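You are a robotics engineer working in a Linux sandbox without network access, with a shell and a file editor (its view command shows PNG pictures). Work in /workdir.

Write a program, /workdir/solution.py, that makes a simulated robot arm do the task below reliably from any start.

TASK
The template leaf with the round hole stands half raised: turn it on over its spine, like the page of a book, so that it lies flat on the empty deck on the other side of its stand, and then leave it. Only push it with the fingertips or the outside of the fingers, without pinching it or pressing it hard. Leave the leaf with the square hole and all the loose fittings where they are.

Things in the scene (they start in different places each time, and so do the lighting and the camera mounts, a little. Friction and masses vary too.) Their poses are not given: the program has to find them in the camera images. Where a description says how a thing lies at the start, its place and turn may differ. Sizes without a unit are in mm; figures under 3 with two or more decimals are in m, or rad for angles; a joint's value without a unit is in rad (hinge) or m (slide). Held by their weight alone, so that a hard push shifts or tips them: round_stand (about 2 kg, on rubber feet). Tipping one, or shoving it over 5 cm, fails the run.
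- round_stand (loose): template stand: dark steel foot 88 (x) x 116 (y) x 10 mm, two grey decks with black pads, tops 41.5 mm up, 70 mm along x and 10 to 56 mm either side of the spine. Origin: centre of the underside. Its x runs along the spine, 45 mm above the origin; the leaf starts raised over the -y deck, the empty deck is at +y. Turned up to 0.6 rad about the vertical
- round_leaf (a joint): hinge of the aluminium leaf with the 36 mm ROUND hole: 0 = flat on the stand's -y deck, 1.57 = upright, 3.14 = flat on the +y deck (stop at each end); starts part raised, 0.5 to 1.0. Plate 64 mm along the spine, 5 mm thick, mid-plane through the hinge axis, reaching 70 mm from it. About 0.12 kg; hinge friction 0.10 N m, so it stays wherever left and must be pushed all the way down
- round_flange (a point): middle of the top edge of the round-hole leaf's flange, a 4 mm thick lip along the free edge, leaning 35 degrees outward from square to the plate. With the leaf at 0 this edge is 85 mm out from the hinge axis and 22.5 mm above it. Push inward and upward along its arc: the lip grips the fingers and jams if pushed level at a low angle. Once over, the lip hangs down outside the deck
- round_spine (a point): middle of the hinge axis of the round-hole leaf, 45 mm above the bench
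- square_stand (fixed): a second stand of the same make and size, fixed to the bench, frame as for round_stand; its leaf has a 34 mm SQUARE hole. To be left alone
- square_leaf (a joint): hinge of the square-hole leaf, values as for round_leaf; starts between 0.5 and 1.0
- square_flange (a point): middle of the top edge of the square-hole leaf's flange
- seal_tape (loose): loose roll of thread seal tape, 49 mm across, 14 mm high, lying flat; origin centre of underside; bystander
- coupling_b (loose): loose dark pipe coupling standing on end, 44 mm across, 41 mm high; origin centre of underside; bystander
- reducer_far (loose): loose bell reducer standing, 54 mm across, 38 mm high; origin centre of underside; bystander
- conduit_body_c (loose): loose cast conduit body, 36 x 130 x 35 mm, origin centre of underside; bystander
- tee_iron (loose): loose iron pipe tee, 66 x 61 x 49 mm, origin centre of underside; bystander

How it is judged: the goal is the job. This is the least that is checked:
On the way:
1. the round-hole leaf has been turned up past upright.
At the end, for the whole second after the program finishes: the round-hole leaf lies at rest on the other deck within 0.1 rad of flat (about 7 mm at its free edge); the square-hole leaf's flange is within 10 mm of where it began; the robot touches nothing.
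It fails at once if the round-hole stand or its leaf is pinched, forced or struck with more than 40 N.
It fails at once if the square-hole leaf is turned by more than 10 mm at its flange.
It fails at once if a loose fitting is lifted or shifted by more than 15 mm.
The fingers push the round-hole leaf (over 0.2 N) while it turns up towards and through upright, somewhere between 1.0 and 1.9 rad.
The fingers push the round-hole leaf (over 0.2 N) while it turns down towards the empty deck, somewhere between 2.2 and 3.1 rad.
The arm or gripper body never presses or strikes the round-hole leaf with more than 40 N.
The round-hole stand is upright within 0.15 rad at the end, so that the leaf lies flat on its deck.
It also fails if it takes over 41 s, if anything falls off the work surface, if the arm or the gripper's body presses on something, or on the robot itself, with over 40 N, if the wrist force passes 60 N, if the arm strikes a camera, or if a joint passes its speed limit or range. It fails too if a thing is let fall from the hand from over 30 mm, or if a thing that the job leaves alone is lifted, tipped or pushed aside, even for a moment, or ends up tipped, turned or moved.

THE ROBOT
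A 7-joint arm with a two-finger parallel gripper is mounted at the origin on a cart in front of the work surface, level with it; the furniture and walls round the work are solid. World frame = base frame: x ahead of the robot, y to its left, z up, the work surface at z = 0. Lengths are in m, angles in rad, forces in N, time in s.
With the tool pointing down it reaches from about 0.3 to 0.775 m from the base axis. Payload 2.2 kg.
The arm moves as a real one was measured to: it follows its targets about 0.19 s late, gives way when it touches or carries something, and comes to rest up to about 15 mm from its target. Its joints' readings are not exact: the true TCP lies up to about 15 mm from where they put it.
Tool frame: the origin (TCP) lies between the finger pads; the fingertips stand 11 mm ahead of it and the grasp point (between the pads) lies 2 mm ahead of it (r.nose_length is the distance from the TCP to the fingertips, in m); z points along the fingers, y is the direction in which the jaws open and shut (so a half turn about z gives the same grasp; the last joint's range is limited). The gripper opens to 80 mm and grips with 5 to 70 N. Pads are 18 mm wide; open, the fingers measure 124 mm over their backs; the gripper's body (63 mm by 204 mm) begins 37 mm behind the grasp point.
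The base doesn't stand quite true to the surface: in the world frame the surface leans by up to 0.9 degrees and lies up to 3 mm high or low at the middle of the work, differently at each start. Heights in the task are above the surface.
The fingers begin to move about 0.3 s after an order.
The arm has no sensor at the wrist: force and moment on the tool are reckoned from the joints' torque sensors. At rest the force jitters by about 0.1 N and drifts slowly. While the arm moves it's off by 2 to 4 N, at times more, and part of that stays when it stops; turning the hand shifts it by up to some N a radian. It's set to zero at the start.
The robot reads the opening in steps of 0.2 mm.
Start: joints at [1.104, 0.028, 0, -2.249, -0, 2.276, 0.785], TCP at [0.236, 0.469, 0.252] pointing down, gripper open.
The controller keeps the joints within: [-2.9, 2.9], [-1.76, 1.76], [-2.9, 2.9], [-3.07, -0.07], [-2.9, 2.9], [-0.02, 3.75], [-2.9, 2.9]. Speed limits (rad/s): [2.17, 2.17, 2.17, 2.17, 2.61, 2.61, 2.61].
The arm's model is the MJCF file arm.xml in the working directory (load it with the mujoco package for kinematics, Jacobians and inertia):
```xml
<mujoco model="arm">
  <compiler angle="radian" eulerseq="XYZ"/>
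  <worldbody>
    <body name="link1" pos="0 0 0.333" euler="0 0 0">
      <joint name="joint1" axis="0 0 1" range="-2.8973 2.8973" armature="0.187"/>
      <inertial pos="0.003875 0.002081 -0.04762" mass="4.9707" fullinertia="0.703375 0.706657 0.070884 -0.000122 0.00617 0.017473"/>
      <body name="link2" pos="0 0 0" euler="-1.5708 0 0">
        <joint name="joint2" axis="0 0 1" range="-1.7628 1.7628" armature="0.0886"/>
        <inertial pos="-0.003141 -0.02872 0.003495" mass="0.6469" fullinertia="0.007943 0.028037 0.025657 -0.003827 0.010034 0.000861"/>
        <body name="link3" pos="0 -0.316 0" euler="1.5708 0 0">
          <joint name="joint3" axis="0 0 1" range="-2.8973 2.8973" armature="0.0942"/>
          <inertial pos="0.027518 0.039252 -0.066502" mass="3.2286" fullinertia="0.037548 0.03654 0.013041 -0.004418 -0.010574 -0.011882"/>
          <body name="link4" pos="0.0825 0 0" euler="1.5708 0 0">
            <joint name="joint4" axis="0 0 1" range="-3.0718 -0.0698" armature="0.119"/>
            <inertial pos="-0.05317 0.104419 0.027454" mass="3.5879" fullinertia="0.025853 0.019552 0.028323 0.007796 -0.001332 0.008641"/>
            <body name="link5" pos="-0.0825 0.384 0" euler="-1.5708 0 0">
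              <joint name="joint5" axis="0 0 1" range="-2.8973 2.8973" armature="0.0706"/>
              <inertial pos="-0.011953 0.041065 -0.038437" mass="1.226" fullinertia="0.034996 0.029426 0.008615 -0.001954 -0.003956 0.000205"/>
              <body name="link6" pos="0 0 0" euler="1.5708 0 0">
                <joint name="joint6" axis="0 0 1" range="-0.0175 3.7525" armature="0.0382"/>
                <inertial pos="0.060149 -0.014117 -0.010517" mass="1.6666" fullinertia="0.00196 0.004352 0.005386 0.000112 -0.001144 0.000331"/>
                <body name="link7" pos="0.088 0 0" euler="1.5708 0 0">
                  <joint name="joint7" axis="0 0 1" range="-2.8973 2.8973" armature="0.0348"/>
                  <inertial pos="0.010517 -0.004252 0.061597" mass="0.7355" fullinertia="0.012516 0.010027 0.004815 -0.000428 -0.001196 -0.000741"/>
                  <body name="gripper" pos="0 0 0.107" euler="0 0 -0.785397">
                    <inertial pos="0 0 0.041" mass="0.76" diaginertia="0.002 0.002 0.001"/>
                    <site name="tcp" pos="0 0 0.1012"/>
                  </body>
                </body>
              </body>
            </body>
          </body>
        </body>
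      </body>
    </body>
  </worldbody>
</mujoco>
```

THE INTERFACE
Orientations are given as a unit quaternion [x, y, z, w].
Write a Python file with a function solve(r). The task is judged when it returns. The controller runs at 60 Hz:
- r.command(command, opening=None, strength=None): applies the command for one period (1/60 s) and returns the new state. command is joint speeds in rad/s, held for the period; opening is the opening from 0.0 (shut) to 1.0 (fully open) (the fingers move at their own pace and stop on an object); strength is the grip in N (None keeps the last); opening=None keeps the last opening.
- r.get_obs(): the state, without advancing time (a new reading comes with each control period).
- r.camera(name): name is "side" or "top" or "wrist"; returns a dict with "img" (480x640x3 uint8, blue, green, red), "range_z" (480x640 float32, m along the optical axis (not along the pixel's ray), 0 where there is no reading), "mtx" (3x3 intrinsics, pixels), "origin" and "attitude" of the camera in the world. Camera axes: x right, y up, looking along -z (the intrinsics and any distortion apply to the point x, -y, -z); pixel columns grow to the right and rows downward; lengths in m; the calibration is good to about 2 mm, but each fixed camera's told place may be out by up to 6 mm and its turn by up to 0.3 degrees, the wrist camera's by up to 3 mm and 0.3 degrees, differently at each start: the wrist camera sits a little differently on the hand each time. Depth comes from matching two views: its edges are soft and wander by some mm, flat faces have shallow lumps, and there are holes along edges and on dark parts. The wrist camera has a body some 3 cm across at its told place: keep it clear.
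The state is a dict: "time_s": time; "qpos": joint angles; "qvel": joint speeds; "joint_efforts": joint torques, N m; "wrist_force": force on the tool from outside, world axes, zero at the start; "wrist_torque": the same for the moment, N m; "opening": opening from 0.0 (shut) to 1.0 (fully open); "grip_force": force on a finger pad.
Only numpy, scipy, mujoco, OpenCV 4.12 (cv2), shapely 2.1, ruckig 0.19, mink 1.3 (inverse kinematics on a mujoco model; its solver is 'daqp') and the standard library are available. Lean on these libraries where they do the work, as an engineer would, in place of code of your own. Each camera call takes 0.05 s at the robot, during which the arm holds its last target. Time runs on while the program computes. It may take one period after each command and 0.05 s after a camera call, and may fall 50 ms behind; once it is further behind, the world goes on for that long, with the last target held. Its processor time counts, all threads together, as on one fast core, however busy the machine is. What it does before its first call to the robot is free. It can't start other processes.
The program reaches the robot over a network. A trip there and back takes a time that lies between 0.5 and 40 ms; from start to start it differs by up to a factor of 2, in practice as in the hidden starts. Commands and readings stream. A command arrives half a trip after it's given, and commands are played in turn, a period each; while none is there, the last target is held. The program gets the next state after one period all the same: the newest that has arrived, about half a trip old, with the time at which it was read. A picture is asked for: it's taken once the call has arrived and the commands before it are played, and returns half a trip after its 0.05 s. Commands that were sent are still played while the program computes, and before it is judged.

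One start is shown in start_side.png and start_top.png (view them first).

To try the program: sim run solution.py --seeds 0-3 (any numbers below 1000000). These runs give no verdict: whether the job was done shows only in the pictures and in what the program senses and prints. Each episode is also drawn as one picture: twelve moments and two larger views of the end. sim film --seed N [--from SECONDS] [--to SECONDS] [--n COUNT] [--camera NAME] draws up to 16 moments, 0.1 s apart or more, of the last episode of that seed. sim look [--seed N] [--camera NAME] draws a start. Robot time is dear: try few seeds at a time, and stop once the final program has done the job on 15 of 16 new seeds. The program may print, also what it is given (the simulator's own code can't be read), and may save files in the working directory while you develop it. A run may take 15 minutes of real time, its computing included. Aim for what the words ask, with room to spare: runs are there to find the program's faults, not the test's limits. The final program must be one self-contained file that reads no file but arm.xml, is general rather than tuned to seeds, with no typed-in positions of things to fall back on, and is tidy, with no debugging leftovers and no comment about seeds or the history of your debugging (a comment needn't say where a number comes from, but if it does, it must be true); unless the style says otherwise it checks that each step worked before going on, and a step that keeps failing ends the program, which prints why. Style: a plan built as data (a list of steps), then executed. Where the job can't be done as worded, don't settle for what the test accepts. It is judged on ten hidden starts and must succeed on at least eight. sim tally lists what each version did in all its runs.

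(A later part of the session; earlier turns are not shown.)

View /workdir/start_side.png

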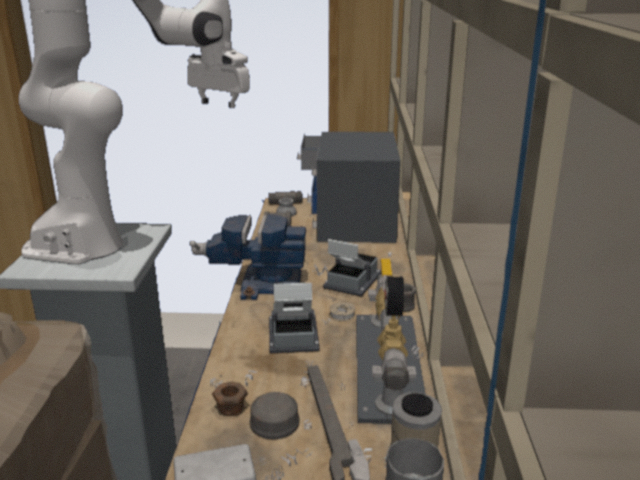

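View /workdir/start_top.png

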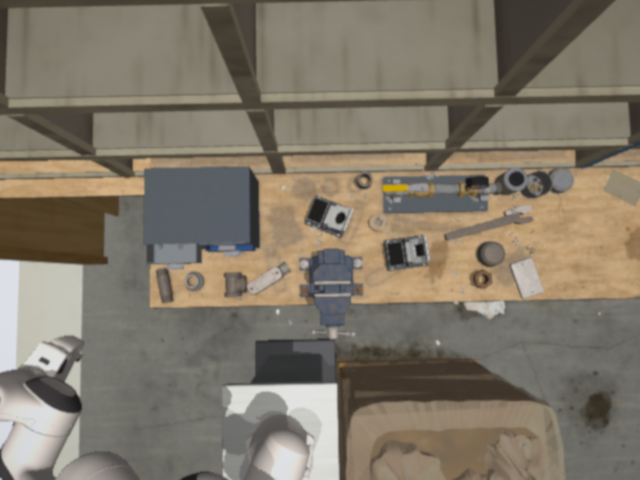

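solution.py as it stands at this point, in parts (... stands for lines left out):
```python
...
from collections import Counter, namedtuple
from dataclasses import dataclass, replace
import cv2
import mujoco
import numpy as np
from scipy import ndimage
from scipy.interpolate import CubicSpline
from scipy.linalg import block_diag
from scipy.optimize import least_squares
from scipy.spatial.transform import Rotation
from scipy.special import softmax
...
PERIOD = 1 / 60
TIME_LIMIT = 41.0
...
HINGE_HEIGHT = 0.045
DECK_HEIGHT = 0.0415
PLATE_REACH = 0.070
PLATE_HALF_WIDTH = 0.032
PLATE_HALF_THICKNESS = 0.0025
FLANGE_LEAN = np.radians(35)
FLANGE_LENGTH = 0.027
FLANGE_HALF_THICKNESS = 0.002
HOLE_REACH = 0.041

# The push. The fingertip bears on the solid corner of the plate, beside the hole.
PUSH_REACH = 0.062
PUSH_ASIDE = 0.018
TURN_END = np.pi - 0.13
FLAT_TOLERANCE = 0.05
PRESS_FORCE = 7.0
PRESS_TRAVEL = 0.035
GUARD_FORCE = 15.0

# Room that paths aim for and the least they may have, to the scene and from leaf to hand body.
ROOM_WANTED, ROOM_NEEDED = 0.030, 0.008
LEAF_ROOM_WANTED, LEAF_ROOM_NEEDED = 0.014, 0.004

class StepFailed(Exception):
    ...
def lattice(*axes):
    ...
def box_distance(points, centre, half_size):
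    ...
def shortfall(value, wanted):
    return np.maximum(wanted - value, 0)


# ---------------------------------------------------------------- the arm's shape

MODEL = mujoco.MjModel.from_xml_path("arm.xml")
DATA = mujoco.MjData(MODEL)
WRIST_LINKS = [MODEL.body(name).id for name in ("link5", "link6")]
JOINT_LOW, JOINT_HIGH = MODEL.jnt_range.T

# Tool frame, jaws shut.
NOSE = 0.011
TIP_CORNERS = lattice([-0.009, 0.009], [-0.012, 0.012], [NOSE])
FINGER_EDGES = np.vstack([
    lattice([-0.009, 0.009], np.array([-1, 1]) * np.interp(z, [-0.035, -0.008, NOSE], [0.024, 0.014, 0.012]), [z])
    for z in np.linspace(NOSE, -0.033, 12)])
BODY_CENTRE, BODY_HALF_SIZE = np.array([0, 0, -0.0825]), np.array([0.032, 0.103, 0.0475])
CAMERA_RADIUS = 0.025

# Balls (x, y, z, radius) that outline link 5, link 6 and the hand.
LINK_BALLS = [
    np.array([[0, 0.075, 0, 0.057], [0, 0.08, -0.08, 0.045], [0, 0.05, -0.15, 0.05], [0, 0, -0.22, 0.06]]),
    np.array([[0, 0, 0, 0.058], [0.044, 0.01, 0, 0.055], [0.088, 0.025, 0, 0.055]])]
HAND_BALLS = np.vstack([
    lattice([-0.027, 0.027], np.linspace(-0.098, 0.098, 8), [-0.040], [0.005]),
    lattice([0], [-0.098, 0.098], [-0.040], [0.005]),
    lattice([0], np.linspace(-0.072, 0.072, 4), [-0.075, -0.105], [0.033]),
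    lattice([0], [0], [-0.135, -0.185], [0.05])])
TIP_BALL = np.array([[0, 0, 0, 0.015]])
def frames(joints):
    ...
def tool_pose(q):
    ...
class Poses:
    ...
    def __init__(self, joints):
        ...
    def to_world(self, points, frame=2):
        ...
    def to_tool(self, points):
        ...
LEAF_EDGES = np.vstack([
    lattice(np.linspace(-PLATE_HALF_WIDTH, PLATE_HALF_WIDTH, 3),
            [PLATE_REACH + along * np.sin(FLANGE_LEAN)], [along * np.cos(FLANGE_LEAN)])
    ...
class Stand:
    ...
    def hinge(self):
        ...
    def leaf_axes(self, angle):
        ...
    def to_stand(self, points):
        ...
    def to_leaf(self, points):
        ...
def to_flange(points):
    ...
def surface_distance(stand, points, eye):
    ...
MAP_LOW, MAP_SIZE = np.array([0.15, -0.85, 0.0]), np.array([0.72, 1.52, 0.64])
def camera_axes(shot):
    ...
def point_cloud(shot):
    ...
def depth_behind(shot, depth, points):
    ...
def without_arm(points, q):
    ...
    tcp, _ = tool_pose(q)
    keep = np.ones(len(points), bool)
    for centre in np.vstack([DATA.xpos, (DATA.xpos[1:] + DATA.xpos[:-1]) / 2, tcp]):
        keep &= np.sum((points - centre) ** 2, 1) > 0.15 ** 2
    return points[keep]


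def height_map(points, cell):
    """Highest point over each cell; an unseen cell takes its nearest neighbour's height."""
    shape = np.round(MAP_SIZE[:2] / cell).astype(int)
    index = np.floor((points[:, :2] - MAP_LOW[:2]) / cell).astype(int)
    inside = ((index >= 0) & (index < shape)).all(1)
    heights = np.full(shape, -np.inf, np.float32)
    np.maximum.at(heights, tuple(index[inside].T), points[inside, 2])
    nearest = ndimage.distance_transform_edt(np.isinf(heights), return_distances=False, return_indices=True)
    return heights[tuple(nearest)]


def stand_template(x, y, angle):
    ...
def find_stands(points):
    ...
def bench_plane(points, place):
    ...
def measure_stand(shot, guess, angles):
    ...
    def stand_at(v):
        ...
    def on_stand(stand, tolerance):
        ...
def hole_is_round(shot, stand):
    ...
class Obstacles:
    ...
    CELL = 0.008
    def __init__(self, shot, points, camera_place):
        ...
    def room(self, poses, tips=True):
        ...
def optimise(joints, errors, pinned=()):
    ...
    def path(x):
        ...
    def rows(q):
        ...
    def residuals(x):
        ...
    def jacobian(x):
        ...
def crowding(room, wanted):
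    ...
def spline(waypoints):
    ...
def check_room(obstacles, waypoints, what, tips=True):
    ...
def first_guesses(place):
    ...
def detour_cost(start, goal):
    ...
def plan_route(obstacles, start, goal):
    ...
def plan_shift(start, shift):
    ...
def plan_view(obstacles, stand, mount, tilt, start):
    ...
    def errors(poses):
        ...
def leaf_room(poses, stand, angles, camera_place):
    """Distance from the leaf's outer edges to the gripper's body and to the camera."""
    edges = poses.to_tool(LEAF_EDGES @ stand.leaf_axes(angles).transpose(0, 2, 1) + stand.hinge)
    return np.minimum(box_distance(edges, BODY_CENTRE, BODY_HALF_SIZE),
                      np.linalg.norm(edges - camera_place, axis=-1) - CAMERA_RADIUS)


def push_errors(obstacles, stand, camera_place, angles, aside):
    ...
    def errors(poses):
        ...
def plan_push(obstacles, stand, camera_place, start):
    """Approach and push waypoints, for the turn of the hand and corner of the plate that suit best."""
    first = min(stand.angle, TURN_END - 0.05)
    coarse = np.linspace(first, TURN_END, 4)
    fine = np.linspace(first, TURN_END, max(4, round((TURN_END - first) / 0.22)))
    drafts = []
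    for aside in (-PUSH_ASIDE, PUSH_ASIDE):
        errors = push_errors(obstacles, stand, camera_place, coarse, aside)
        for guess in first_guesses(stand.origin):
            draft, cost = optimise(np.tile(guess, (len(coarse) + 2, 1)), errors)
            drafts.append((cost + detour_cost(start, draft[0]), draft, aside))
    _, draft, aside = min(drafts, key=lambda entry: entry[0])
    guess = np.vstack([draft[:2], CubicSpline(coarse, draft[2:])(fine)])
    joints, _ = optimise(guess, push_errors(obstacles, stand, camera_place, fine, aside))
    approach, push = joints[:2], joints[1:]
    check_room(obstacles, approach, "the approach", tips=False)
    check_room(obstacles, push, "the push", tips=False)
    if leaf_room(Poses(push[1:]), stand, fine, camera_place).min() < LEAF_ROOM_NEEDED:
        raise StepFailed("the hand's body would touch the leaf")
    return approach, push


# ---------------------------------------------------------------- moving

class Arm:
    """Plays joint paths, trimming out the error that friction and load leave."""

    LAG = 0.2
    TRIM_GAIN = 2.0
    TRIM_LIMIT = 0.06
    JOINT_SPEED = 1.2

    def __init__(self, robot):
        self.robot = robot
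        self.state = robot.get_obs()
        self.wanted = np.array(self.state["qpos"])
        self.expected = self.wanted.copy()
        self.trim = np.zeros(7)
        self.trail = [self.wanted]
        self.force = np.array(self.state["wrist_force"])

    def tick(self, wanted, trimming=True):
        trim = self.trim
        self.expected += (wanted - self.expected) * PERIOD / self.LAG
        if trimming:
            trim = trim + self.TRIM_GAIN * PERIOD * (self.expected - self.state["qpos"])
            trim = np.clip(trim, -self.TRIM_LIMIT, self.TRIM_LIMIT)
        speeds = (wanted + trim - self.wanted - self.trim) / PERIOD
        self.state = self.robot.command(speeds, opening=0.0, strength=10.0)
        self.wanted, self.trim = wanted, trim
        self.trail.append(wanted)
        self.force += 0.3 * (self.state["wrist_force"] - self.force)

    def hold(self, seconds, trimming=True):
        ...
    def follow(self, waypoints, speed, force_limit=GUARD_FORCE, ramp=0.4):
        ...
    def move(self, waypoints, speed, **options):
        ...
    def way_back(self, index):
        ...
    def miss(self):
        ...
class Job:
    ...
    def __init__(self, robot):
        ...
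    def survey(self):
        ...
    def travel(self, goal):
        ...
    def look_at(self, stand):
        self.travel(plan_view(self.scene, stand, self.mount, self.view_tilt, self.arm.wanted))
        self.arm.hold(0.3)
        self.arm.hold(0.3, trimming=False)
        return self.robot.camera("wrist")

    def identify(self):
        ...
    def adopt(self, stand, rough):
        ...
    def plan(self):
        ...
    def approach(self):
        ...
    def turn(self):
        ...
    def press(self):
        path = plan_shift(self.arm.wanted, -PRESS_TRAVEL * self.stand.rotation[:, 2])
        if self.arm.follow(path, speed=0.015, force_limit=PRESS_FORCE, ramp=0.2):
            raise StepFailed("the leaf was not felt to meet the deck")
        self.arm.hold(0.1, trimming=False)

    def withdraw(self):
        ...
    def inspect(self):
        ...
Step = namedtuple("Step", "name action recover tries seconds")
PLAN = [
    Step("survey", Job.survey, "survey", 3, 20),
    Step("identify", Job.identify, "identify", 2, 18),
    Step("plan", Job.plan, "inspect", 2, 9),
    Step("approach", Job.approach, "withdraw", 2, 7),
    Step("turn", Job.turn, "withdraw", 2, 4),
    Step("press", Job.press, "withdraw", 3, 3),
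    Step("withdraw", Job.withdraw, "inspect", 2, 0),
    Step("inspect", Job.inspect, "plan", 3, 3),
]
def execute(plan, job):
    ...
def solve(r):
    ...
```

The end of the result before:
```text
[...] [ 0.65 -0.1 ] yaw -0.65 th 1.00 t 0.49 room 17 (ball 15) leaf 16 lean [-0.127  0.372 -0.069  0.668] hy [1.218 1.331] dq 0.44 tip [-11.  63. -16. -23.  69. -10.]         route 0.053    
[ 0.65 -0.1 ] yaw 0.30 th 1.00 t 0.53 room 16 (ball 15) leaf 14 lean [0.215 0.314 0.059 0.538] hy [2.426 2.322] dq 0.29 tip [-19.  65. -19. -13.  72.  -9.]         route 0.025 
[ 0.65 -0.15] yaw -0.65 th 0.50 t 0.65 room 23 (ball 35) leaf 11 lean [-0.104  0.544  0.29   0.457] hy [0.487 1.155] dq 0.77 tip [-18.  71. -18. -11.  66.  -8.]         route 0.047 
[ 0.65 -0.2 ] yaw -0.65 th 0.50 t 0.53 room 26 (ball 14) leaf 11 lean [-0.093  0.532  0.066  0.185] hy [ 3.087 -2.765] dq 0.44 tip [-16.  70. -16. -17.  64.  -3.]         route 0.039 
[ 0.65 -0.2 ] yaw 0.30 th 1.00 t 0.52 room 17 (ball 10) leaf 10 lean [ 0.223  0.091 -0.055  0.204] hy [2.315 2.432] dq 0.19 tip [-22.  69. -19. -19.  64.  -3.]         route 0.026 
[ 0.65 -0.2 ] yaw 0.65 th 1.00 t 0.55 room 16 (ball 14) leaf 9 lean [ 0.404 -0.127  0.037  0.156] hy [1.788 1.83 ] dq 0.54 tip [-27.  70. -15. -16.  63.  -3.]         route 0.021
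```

```bash
cd /workdir; cat solution.py tail.py > dbg.py; sim run dbg.py --seeds 4-7
```

```text
seed 4: ran (21.22 s, 1.61 s of it while the program computed)
  peaks (forces smoothed over 0.04 s; joint_speed as a share of its limit): {'wrist_N': 10.65, 'joint_speed': 0.44}
  printed:
    survey    0.8 
    identify  4.6 dF 5.1 miss 9.3 stand [ 0.644 -0.112  0.008] yaw -0.421 th 0.821
    plan      5.0  room 22 lean [-0.117  0.448 -0.13   0.545]
    approach  8.5 dF 4.2 miss 2.2
    turn      13.9 dF 8.4 miss 1.3 lowcorner [-14.5  59.3  54. ]
    press     15.6 dF 9.5 miss 10.6 lowcorner [-16.   61.2  42.8]
    withdraw  18.0 dF 13.4 miss 6.8
    inspect   19.9 dF 3.6 miss 11.4 stand [ 0.642 -0.114  0.008] yaw -0.416 th 3.142
    Done: the round-hole leaf lies at 3.14 rad.
    data/r_0.632_-0.096.pkl
seed 5: ran (20.54 s, 1.62 s of it while the program computed)
  peaks (forces smoothed over 0.04 s; joint_speed as a share of its limit): {'wrist_N': 7.48, 'joint_speed': 0.39}
  printed:
    survey    0.8 
    identify  4.8 dF 3.3 miss 5.7 stand [ 0.6   -0.173  0.004] yaw -0.241 th 0.749
    plan      5.2  room 28 lean [-0.037  0.451  0.031  0.161]
    approach  8.6 dF 6.2 miss 2.4
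    turn      14.1 dF 5.4 miss 1.1 lowcorner [18.9 47.9 53. ]
    press     15.0 dF 8.6 miss 5.1 lowcorner [19.5 48.8 47.4]
    withdraw  17.4 dF 13.5 miss 9.4
    inspect   19.2 dF 4.9 miss 13.8 stand [ 0.598 -0.175  0.004] yaw -0.236 th 3.141
    Done: the round-hole leaf lies at 3.14 rad.
    data/r_0.592_-0.160.pkl
seed 6: ran (23.59 s, 1.53 s of it while the program computed)
  peaks (forces smoothed over 0.04 s; joint_speed as a share of its limit): {'wrist_N': 11.27, 'joint_speed': 0.5}
  printed:
    survey    0.7 
    identify  4.9 dF 4.9 miss 7.9 stand [ 0.596 -0.218  0.011] yaw 0.248 th 0.725
    plan      5.2  room 23 lean [ 0.046  0.468 -0.337  0.229]
    approach  9.7 dF 6.3 miss 0.7
    turn      15.2 dF 6.5 miss 2.0 lowcorner [-19.9  51.3  53.2]
    press     16.9 dF 9.1 miss 10.9 lowcorner [-18.7  51.6  42.1]
    withdraw  19.4 dF 14.6 miss 7.2
    inspect   22.3 dF 4.6 miss 7.4 stand [ 0.597 -0.219  0.011] yaw 0.251 th 3.142
    Done: the round-hole leaf lies at 3.14 rad.
    data/r_0.596_-0.200.pkl
seed 7: ran (24.82 s, 1.62 s of it while the program computed)
  peaks (forces smoothed over 0.04 s; joint_speed as a share of its limit): {'wrist_N': 10.91, 'joint_speed': 0.48}
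  printed:
    survey    0.8 
    identify  4.5 dF 3.4 miss 7.4 stand [ 0.603 -0.071  0.01 ] yaw 0.258 th 0.885
    plan      4.9  room 26 lean [-0.041  0.434 -0.012  0.387]
    approach  10.3 dF 5.0 miss 0.6
    turn      15.6 dF 6.7 miss 1.5 lowcorner [-13.4  55.7  54. ]
    press     17.2 dF 9.1 miss 9.6 lowcorner [-12.9  57.8  43.4]
    withdraw  19.5 dF 13.6 miss 7.0
    inspect   23.5 dF 6.2 miss 2.8 stand [ 0.604 -0.072  0.01 ] yaw 0.257 th 3.141
    Done: the round-hole leaf lies at 3.14 rad.
    data/r_0.600_-0.052.pkl
seed 4 drawn, picture: /workdir/pics/film_14_4.png
seed 5 drawn, picture: /workdir/pics/film_14_5.png
seed 6 drawn, picture: /workdir/pics/film_14_6.png
seed 7 drawn, picture: /workdir/pics/film_14_7.png
4 run
```

```bash
cd /workdir; cat > an.py <<'E'
import sys,pickle,glob
from solution import *
np.set_printoptions(precision=1,suppress=True,linewidth=170)
for f in sys.argv[1:]:
    D=pickle.load(open(f,'rb'));L=D['log'];print(f)
    W=[c for n,c in D['shots'] if n=='wrist']
    Rm=np.array([[-0.0009,0.9287,0.3708],[1.,0.0005,0.001],[0.0007,0.3708,-0.9287]])
    for c in W[1:]:
        p=((point_cloud(c)-c['origin'])@camera_axes(c))@Rm.T+[.0816,-.0088,-.0813];p=p[np.linalg.norm(p,axis=1)<.05]*1e3
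        face=p[(abs(p[:,1])<6)&(p[:,2]>-5)&(p[:,2]<5)];x=np.median(face[:,0])
        fr=p[abs(p[:,0]-x)<1.5];band=fr[(fr[:,2]>0)&(fr[:,2]<6)]
        print('  face x %.1f  y'%x,np.percentile(band[:,1],[1,99]),' tip z %.1f'%np.percentile(fr[abs(fr[:,1])<8,2],99.5))
    E=Poses([l[5] for l in L]).tcp;A=Poses([l[3] for l in L]).tcp;e=np.linalg.norm(E-A,axis=1)*1e3;N=np.array([l[0] for l in L])
    for n in dict.fromkeys(N):
        i=np.nonzero(N==n)[0];print('  ',n,'err',e[i][::12].round(),'end speed %.1f'%(np.linalg.norm(A[i[-1]]-A[i[-4]])*2e4))
    st=Stand(**D['st']);i=np.nonzero(N=='press')[0][::8];print('  z',st.to_stand(A[i])[:,2]*1e3,'\n  F',np.array([L[k][4][2] for k in i]))
E
python an.py data/r_0.632_-0.096.pkl data/r_0.592_-0.160.pkl data/r_0.596_-0.200.pkl data/r_0.600_-0.052.pkl; sim film --seed 6 --from 9 --to 19 --n 16 --camera wrist
```

View /workdir/pics/film_14_4.png

```text
data/r_0.632_-0.096.pkl
  face x 6.9  y [-14.6 -14.3]  tip z 12.2
  face x 7.1  y [-14.8  12. ]  tip z 14.4
   identify err [ 0.  3. 11. 12.  5. 13. 15. 10.  8.  7.  6.  7. 12. 16. 12.  4.  8.] end speed 0.5
   approach err [ 9. 11. 13.  9.  8. 18. 16.  8.  9.  9.  7.  5.  7.  6.  3.  3.  4.  3.] end speed 1.5
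   turn err [3. 2. 2. 2. 3. 7. 9. 6. 7. 5. 3. 1. 1. 2. 3. 5. 7. 8. 7. 4. 2. 3. 5. 2. 0. 1. 2.] end speed 4.8
   press err [2. 1. 2. 3. 3. 3. 3. 5. 8.] end speed 1.4
   withdraw err [ 9.  8.  4. 16. 19. 10.  9.  8. 13. 16. 12.  5.  8.] end speed 92.4
   inspect err [ 9.  9.  5. 10.  8. 25. 25. 12. 11.] end speed 0.6
  z [70.5 70.7 71.  70.7 70.2 69.  67.  64.5 61.9 59.9 60.  59.8 59.6] 
  F [ 0.1 -0.1 -0.1  0.3  0.3  1.   1.3  1.6  0.8  4.2  3.7  5.1  7.3]
data/r_0.592_-0.160.pkl
  face x 11.2  y [-13.3  14.3]  tip z 9.6
  face x 11.2  y [-13.3  14.2]  tip z 9.6
   identify err [ 0.  3. 12. 12.  4. 13. 15. 11.  8.  7.  6.  6.  6. 13. 14.  8.  2.  5.] end speed 0.9
   approach err [ 5.  8. 15. 14. 10. 23. 26. 14. 12. 12.  9.  4.  7.  7.  5.  4.  4.  3.] end speed 2.8
   turn err [3. 2. 1. 3. 4. 9. 9. 5. 5. 4. 2. 2. 2. 2. 2. 1. 1. 2. 3. 6. 7. 6. 5. 5. 4. 3. 3. 2.] end speed 1.0
   press err [2. 1. 2. 2. 2.] end speed 0.5
   withdraw err [ 4.  3.  7. 16. 14.  9. 12. 17. 11. 14. 13. 10.] end speed 100.0
   inspect err [11. 10.  9. 14. 12. 28. 26. 14. 14.] end speed 5.6
  z [66.3 66.3 66.3 66.  64.7 62.4 60.6 60.6] 
  F [2.2 1.7 2.  2.3 2.1 2.6 8.6 8.8]
data/r_0.596_-0.200.pkl
  face x 9.7  y [-13.   14.4]  tip z 6.3
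  face x 9.7  y [-13.   14.6]  tip z 5.8
   identify err [ 0.  3. 12. 11.  5. 13. 15. 11.  8.  7.  7.  6.  6.  8. 14. 14.  6.  5.  7.] end speed 0.8
   approach err [ 7.  9. 11.  8.  5.  7.  9.  9.  7.  6.  6.  6.  4.  3.  3.  5.  4.  2.  3.  2.  2.  3.  2.] end speed 2.1
   turn err [1. 1. 2. 3. 7. 8. 6. 4. 3. 3. 4. 4. 4. 5. 5. 5. 6. 5. 4. 6. 4. 3. 1. 1. 4. 4. 4. 3.] end speed 4.5
   press err [3. 1. 1. 2. 2. 2. 3. 5. 8.] end speed 1.2
   withdraw err [ 9.  9.  2. 16. 18. 13. 13. 14. 10. 11. 19.  9.  9.] end speed 92.9
   inspect err [10.  9.  4.  5.  7.  6.  6.  8.  8.  8.  9. 10.  8.  8.] end speed 0.6
  z [68.4 68.6 68.6 68.  67.  65.5 63.5 61.4 59.5 57.8 57.9 57.8 57.6] 
  F [ 3.6  3.1  2.6  3.6  3.   2.6  2.8  3.7  3.7  7.6  6.8  8.3 10.3]
data/r_0.600_-0.052.pkl
  face x 9.5  y [-14.9  12.9]  tip z 8.2
  face x 9.5  y [-15.   12.8]  tip z 7.8
   identify err [ 0.  3. 12. 11.  3. 13. 15. 11.  8.  7.  7. 10. 14. 14.  7.  6.  7.] end speed 0.1
   approach err [ 7.  8.  8.  4.  3. 10. 11.  5.  2.  3.  2.  3.  3.  4.  4.  3.  5.  5.  4.  3.  5.  3.  2.  2.  2.  3.  3.  2.] end speed 1.3
   turn err [1. 1. 2. 4. 7. 8. 6. 3. 1. 1. 1. 2. 2. 2. 2. 2. 2. 2. 1. 2. 3. 5. 6. 5. 3. 2. 2.] end speed 0.4
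   press err [2. 2. 2. 3. 3. 3. 4. 6.] end speed 1.2
   withdraw err [ 8.  7.  4. 15. 17. 10.  7. 14. 11. 15. 15.  9.] end speed 96.0
   inspect err [13. 10.  9.  7.  4.  6.  6.  3.  3.  2.  1.  1.  2.  2.  4.  5.  5.  3.  3.] end speed 0.4
  z [69.  69.1 69.2 68.8 67.5 65.3 62.8 60.3 58.7 58.7 58.6 58.5] 
  F [1.2 0.7 0.9 1.5 1.4 0.9 1.6 1.3 5.4 5.2 6.1 7.7]
picture: /workdir/pics/part_2_6.png
```

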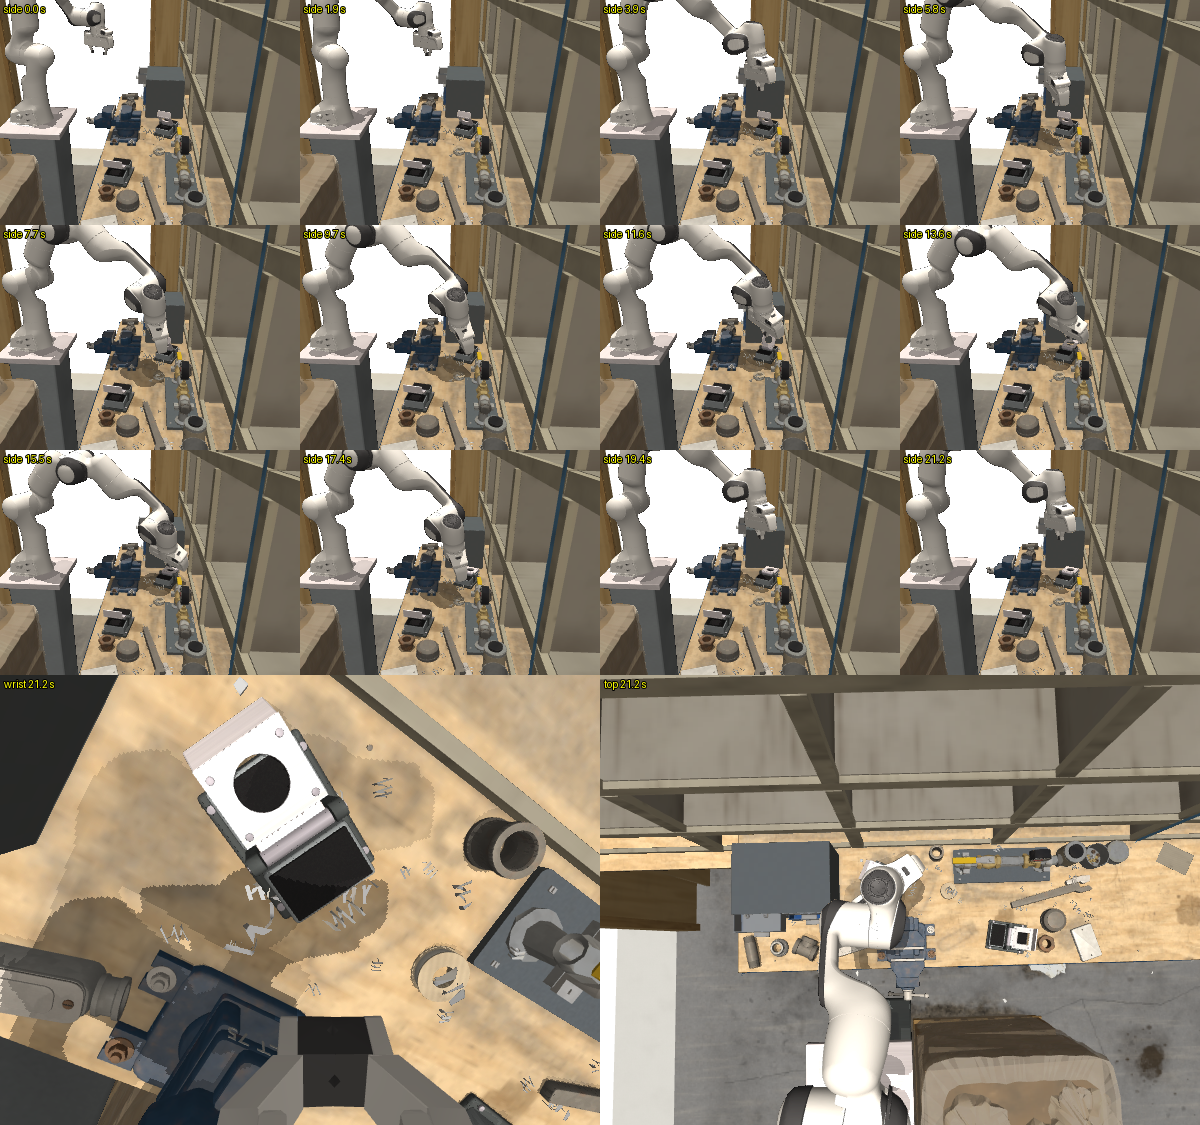

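```bash
cd /workdir; cat > fg.py <<'E'
import sys,pickle,glob
from solution import *
rows=[]
Rm=np.array([[-0.0009,0.9287,0.3708],[1.,0.0005,0.001],[0.0007,0.3708,-0.9287]])
for f in sorted(glob.glob('data/r_*')):
    D=pickle.load(open(f,'rb'));c=[c for n,c in D['shots'] if n=='wrist'][1]
    p=((point_cloud(c)-c['origin'])@camera_axes(c))@Rm.T+[.0816,-.0088,-.0813];p=p[np.linalg.norm(p,axis=1)<.045]*1e3
    im=np.zeros((300,900,3),'u1')
    for k,(q,a) in enumerate([(p[abs(p[:,1])<6],0),(p[abs(p[:,1])>10],0),(p[p[:,0]>5],1)]):
        u=(q[:,a]*6+150).astype(int);v=(q[:,2]*6+180).astype(int);m=(u>=0)&(u<300)&(v>=0)&(v<300);im[v[m],u[m]+300*k]=255
        w=9 if a==0 else 14;cv2.rectangle(im,(300*k+150-6*w,0),(300*k+150+6*w,246),(0,0,255))
    rows.append(im)
cv2.imwrite('a.png',np.vstack([np.hstack(rows[i:i+2]) for i in (0,2,4)]))
E
python fg.py
```

View /workdir/a.png

View /workdir/pics/part_2_6.png

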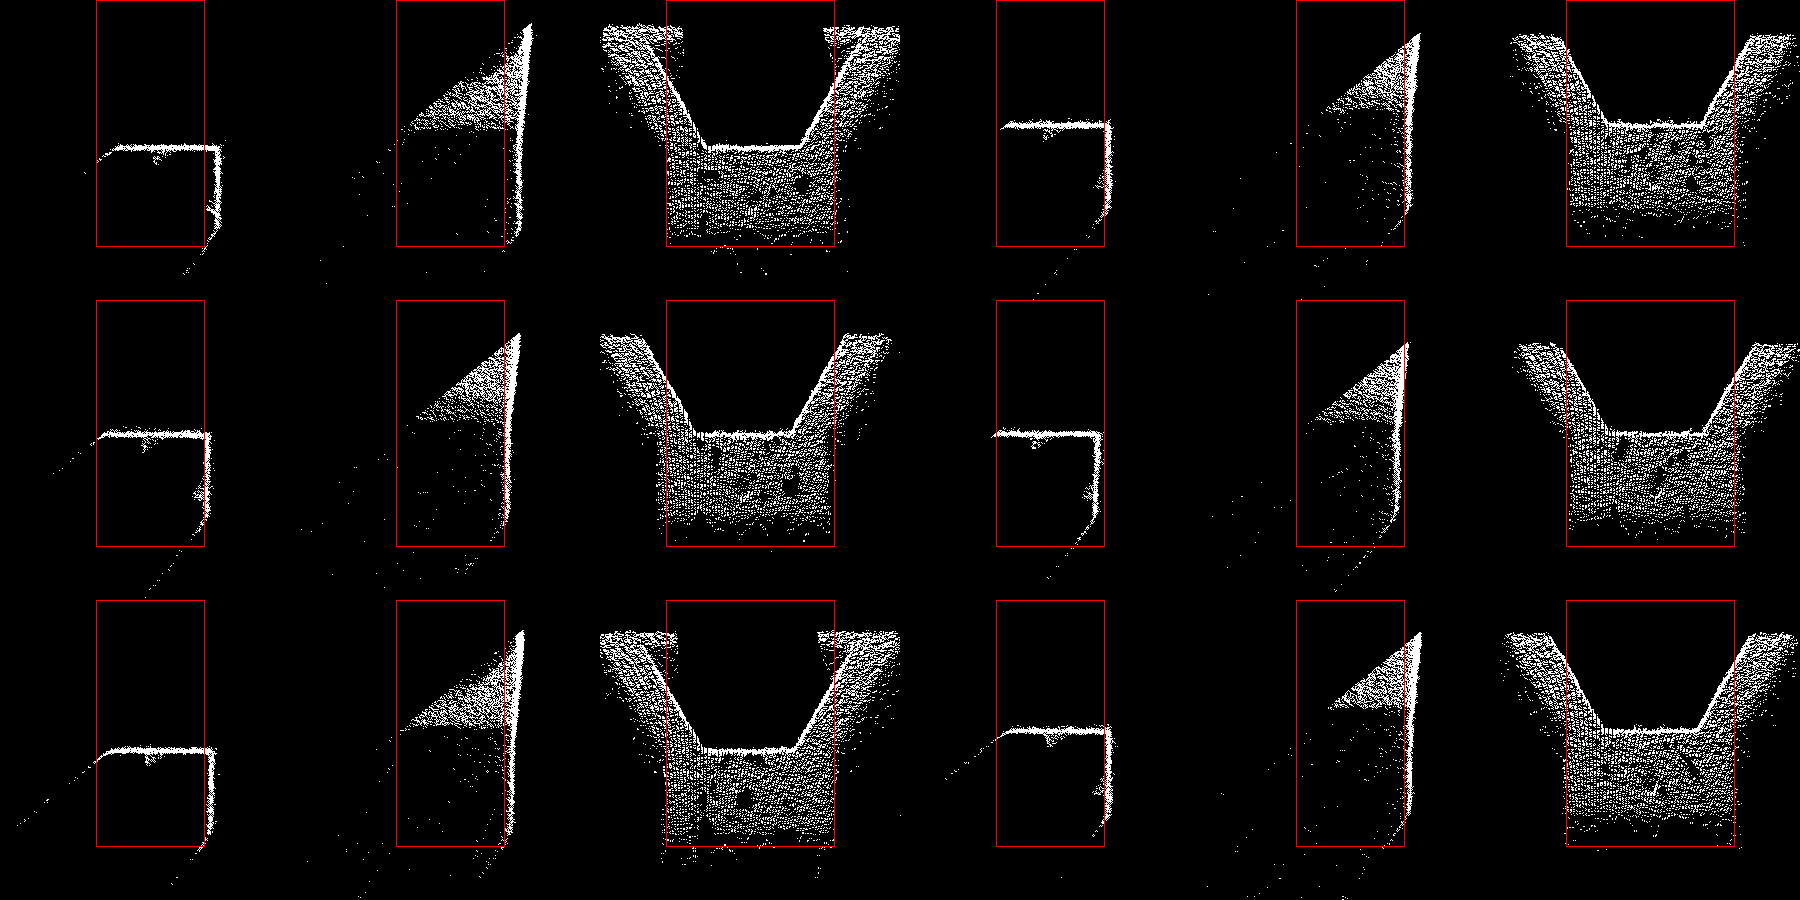

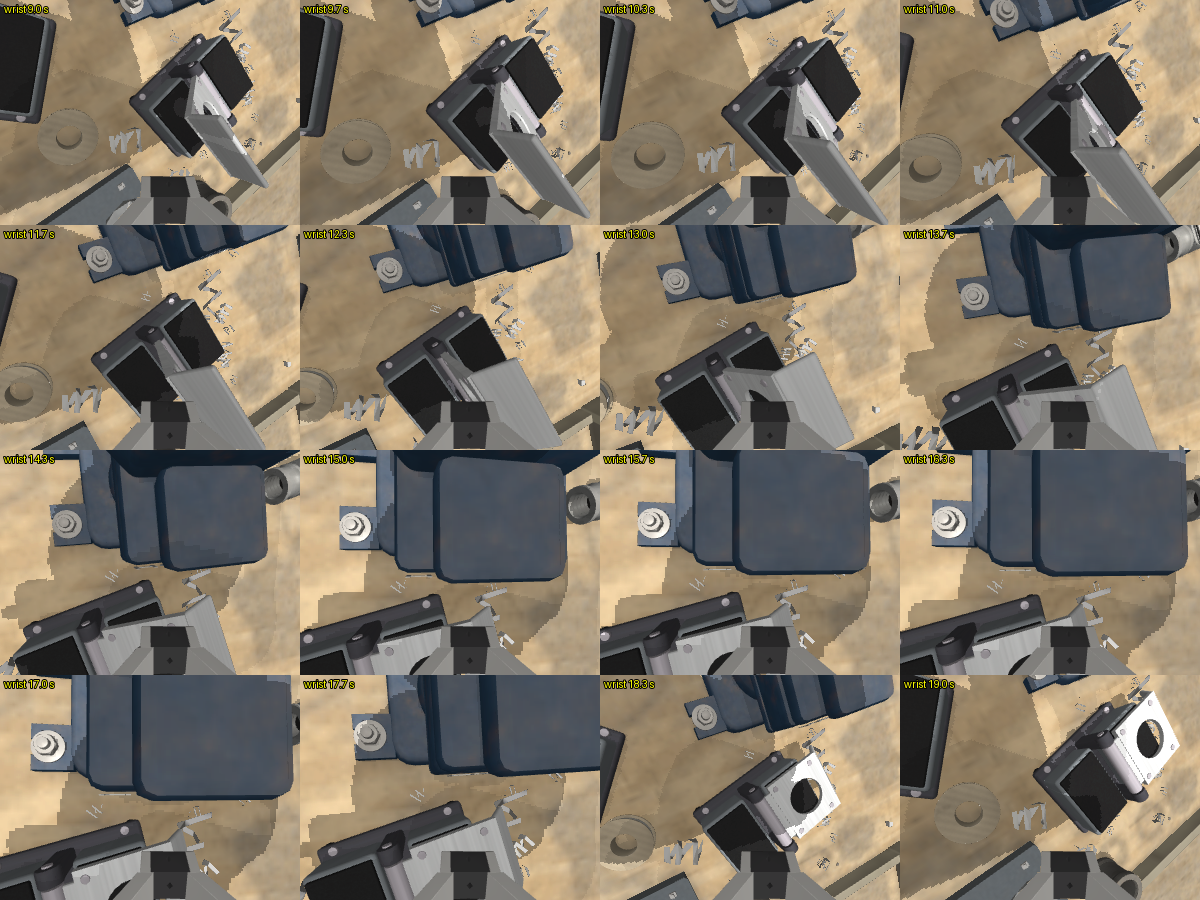

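```bash
cd /workdir; python - <<'E'
s=open('solution.py').read()
def rep(a,b):
    global s
    assert s.count(a)==1,a
    s=s.replace(a,b)
rep(s[s.index("NOSE = 0.011"):s.index("BODY_CENTRE,")],'''NOSE, PAD_BACK, PAD_HALF_WIDTH = 0.011, -0.007, 0.009
FINGER_EDGES = np.vstack([
    lattice([-PAD_HALF_WIDTH, PAD_HALF_WIDTH], [-half_span, half_span], [z])
    for z in np.linspace(NOSE, -0.033, 12)
    for half_span in [np.interp(z, [-0.025, PAD_BACK, NOSE], [0.025, 0.014, 0.012])]])
TIP_CORNERS = FINGER_EDGES[:4]
''')
rep('''def height_map(''','''def aligned_with_fingers(shot, q):
    """A wrist picture with its place corrected so that the shut pads appear where they are."""
    tcp, tool = tool_pose(q)
    points = (point_cloud(shot) - tcp) @ tool
    x, y, z = points[np.linalg.norm(points, axis=1) < 0.03].T
    on_back = (abs(x) < 0.004) & (abs(y) < 0.005) & (abs(z - PAD_BACK) < 0.005)
    on_side = (abs(x - PAD_HALF_WIDTH) < 0.005) & (z > PAD_BACK + 0.005) & (z < PAD_BACK + 0.011)
    if min(on_back.sum(), on_side.sum()) < 50:
        raise StepFailed("the wrist camera does not see the shut fingers")
    error = [np.median(x[on_side]) - PAD_HALF_WIDTH, np.percentile(y[on_side], [3, 97]).mean(),
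             np.median(z[on_back]) - PAD_BACK]
    return {**shot, "origin": shot["origin"] - tool @ error}


def height_map(''')
rep('''        return self.robot.camera("wrist")''','''        return aligned_with_fingers(self.robot.camera("wrist"), self.arm.state["qpos"])''')
rep('''    TRIM_GAIN = 2.0
    TRIM_LIMIT = 0.06
''','''    STIFFENING = 1.2
    TRIM_GAIN = 4.0
    TRIM_LIMIT = 0.06
''')
rep('''        self.trim = np.zeros(7)
''','''        self.trim = np.zeros(7)
        self.integral = np.zeros(7)
''')
rep('''            trim = trim + self.TRIM_GAIN * PERIOD * (self.expected - self.state["qpos"])
            trim = np.clip(trim, -self.TRIM_LIMIT, self.TRIM_LIMIT)
''','''            error = self.expected - self.state["qpos"]
            self.integral = np.clip(self.integral + self.TRIM_GAIN * PERIOD * error, -self.TRIM_LIMIT, self.TRIM_LIMIT)
            trim = trim + np.clip(self.integral + self.STIFFENING * error - trim, -self.TRIM_STEP, self.TRIM_STEP)
''')
rep("    TRIM_LIMIT = 0.06\n","    TRIM_LIMIT = 0.06\n    TRIM_STEP = 0.4 * PERIOD\n")
rep("speed=0.015, force_limit","speed=0.012, force_limit")
rep("PRESS_TRAVEL = 0.035","PRESS_TRAVEL = 0.025")
rep("PRESS_FORCE = 7.0","PRESS_FORCE = 6.0")
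open('solution.py','w').write(s)
import pickle,glob
from solution import *
for f in sorted(glob.glob('data/l_*')):
    for w,o in pickle.load(open(f,'rb'))['w']:
        print(((w['origin']-aligned_with_fingers(w,o['qpos'])['origin'])@tool_pose(o['qpos'])[1]*1e3).round(1))
E
rm data/r_*; cat solution.py tail.py > dbg.py; sim run dbg.py --seeds 1,2,6,8; python an.py data/r_* | grep -v face
```

```text
[2.4 0.6 1.7]
[2.4 0.7 1.6]
[2.4 0.4 1.7]
[ 0.7  0.6 -2.1]
[ 0.7  0.8 -2.2]
[ 0.8  0.9 -2.1]
[ 0.5 -1.3 -0.5]
[ 0.5 -1.  -0.6]
[ 0.5 -0.9 -0.6]
[ 1.2 -0.2  2.1]
[ 1.2 -0.2  2.2]
[ 1.2 -0.1  2.2]
seed 1: ran (21.55 s, 1.79 s of it while the program computed)
  peaks (forces smoothed over 0.04 s; joint_speed as a share of its limit): {'wrist_N': 11.07, 'joint_speed': 0.45}
  printed:
    survey    0.7 
    identify  4.8 dF 4.6 miss 4.8 stand [ 0.632 -0.165  0.006] yaw 0.557 th 0.704
    plan      5.3  room 16 lean [ 0.38   0.102 -0.078  0.199]
    approach  8.8 dF 3.2 miss 2.3
    turn      14.2 dF 6.8 miss 0.7 lowcorner [-21.   48.2  54.3]
    press     15.6 dF 8.8 miss 5.2 lowcorner [-20.8  49.5  44.4]
    withdraw  17.9 dF 13.8 miss 13.1
    inspect   20.2 dF 7.0 miss 2.9 stand [ 0.632 -0.167  0.006] yaw 0.562 th 3.141
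    Done: the round-hole leaf lies at 3.14 rad.
    data/r_0.628_-0.148.pkl
seed 2: ran (23.2 s, 1.8 s of it while the program computed)
  peaks (forces smoothed over 0.04 s; joint_speed as a share of its limit): {'wrist_N': 14.05, 'joint_speed': 0.39}
  printed:
    survey    0.8 
    identify  7.0 dF 3.8 miss 8.1 stand [ 0.45  -0.411  0.003] yaw -0.645 th 0.849
    plan      7.4  room 48 lean [-0.059  0.448 -0.028  0.169]
    approach  10.8 dF 4.1 miss 1.7
    turn      16.1 dF 4.7 miss 1.0 lowcorner [24.2 49.6 54.5]
    press     17.6 dF 9.7 miss 7.0 lowcorner [23.6 50.6 45.4]
    withdraw  20.0 dF 17.1 miss 18.5
    inspect   21.9 dF 6.5 miss 5.7 stand [ 0.448 -0.412  0.003] yaw -0.644 th 3.141
    Done: the round-hole leaf lies at 3.14 rad.
    data/r_0.620_-0.108.pkl
seed 6: ran (23.37 s, 1.57 s of it while the program computed)
  peaks (forces smoothed over 0.04 s; joint_speed as a share of its limit): {'wrist_N': 10.55, 'joint_speed': 0.5}
  printed:
    survey    0.7 
    identify  4.9 dF 4.6 miss 7.6 stand [ 0.595 -0.218  0.009] yaw 0.250 th 0.724
    plan      5.3  room 23 lean [ 0.045  0.47  -0.337  0.239]
    approach  9.7 dF 5.8 miss 1.3
    turn      15.2 dF 4.2 miss 0.2 lowcorner [-18.3  50.6  54.2]
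    press     16.8 dF 8.9 miss 5.8 lowcorner [-18.6  51.7  44.3]
    withdraw  19.2 dF 13.5 miss 16.0
    inspect   22.1 dF 6.3 miss 1.8 stand [ 0.595 -0.22   0.009] yaw 0.242 th 3.141
    Done: the round-hole leaf lies at 3.14 rad.
    data/r_0.596_-0.200.pkl
seed 8: ran (24.24 s, 1.61 s of it while the program computed)
  peaks (forces smoothed over 0.04 s; joint_speed as a share of its limit): {'wrist_N': 8.28, 'joint_speed': 0.51}
  printed:
    survey    0.7 
    identify  7.1 dF 7.0 miss 3.4 stand [ 0.451 -0.467  0.008] yaw -0.049 th 0.867
    plan      7.5  room 45 lean [ 0.025  0.4   -0.055  0.21 ]
    approach  11.4 dF 7.0 miss 1.4
    turn      16.6 dF 5.4 miss 2.2 lowcorner [-24.9  49.5  55.7]
    press     17.9 dF 7.6 miss 4.2 lowcorner [-24.8  50.9  44.8]
    withdraw  20.2 dF 10.5 miss 13.8
    inspect   22.9 dF 5.3 miss 2.0 stand [ 0.453 -0.466  0.008] yaw -0.046 th 3.142
    Done: the round-hole leaf lies at 3.14 rad.
    data/r_0.644_-0.140.pkl
seed 1 drawn, picture: /workdir/pics/film_18_1.png
seed 2 drawn, picture: /workdir/pics/film_18_2.png
seed 6 drawn, picture: /workdir/pics/film_18_6.png
seed 8 drawn, picture: /workdir/pics/film_18_8.png
4 run
data/r_0.596_-0.200.pkl
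   identify err [ 0.  3.  7.  5.  5.  8.  9.  4.  8.  7.  4.  9.  5.  7. 14.  2.  2.  0.  7.] end speed 6.3
   approach err [7. 4. 3. 3. 3. 5. 3. 3. 4. 3. 7. 3. 4. 1. 1. 2. 1. 1. 1. 2. 2. 1. 1.] end speed 4.7
   turn err [1. 1. 1. 3. 6. 2. 2. 1. 1. 1. 1. 1. 1. 1. 1. 1. 1. 1. 1. 1. 1. 2. 2. 3. 3. 2. 2. 2.] end speed 6.5
   press err [1. 0. 1. 1. 1. 1. 2. 4.] end speed 1.3
   withdraw err [ 5.  4.  6. 10. 13.  5.  3. 13.  6. 16. 14.  7.] end speed 88.8
   inspect err [ 5.  9.  4.  7.  5.  6.  6.  6. 10.  3.  7. 12.  6.  5.] end speed 30.8
  z [69.7 69.8 69.5 68.6 67.6 65.9 64.1 62.7 61.3 59.9 60.  59.8] 
  F [ 2.2  2.1  2.3  3.4  2.9  2.3  2.4  3.5  3.8  7.6  7.2 10.1]
data/r_0.620_-0.108.pkl
   identify err [ 0.  3.  8.  4.  5.  8. 10.  4.  8.  7.  3. 10. 10.  8.  5.  2.  5.  1.  6.  7.  7.  5.  9. 15.  5.  3.  2.  6.] end speed 2.3
   approach err [ 7.  7.  7.  3. 12. 12.  3.  2.  2.  3.  2.  1.  3.  1.  1.  4.  1.  1.] end speed 4.3
   turn err [1. 1. 1. 2. 5. 4. 1. 2. 1. 1. 2. 1. 1. 2. 1. 2. 2. 1. 2. 3. 2. 2. 1. 1. 2. 1. 0.] end speed 10.7
   press err [0. 0. 1. 1. 1. 1. 3. 5.] end speed 1.1
   withdraw err [ 6.  5.  5. 14. 11.  6.  6. 15.  6. 17. 19.  8.] end speed 76.8
   inspect err [ 3. 10.  8.  6. 12. 19.  6.  3.  7.] end speed 8.3
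  z [67.7 67.2 67.  66.1 64.  61.9 60.6 59.6 59.2 59.  58.8 58.6] 
  F [ 2.1  1.9  1.9  2.5  2.   1.5  1.6  1.3  3.6  5.6  8.2 11.3]
data/r_0.628_-0.148.pkl
   identify err [ 0.  3.  7.  4.  5.  8.  9.  4.  9.  7.  4. 10.  5. 12.  7.  4.  1.  3.] end speed 9.1
   approach err [4. 4. 6. 4. 2. 8. 6. 6. 5. 4. 1. 3. 3. 4. 1. 3. 4. 1.] end speed 3.4
   turn err [2. 1. 3. 3. 5. 3. 1. 2. 2. 2. 1. 1. 1. 1. 1. 1. 1. 1. 1. 1. 2. 3. 3. 3. 1. 1. 1.] end speed 3.7
   press err [1. 1. 1. 1. 1. 1. 2. 4.] end speed 2.4
   withdraw err [ 4.  3.  7. 10. 11.  5.  5. 11.  9. 12. 15.  7.] end speed 40.9
   inspect err [6. 4. 6. 5. 5. 5. 6. 5. 5. 3. 3.] end speed 2.0
  z [68.  68.  67.7 66.4 64.  62.1 61.3 60.2 58.2 58.3 58.2] 
  F [0.5 0.6 0.7 0.7 1.1 1.  1.5 1.9 6.  5.4 6.9]
data/r_0.644_-0.140.pkl
   identify err [ 0.  3.  8.  4.  5.  8.  9.  4.  9.  7.  4.  9.  6. 10.  7.  3.  2.  1.  1.  9.  6. 11.  5. 12. 11.  6.  7.  5.  4.] end speed 14.8
   approach err [ 3.  5. 10.  6.  3.  8.  8. 10.  9.  2.  3.  3.  3.  2.  3.  2.  2.  3.  2.  1.] end speed 1.2
   turn err [1. 1. 1. 4. 5. 2. 2. 1. 1. 1. 1. 1. 1. 1. 1. 1. 1. 1. 1. 1. 1. 1. 1. 1. 1. 2.] end speed 1.4
   press err [2. 2. 3. 2. 2. 2. 3.] end speed 0.8
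   withdraw err [ 3.  2.  7.  6. 10.  7.  2. 10. 10. 11. 12.  2.] end speed 13.0
   inspect err [ 4.  3.  4.  8.  6.  2.  6.  8.  4. 12.  5.  5.  4.] end speed 2.6
  z [69.2 69.  68.7 67.8 65.3 62.5 61.1 60.4 58.9 58.3] 
  F [1.5 1.6 1.7 2.1 2.6 1.5 1.4 1.9 1.7 6.3]
```

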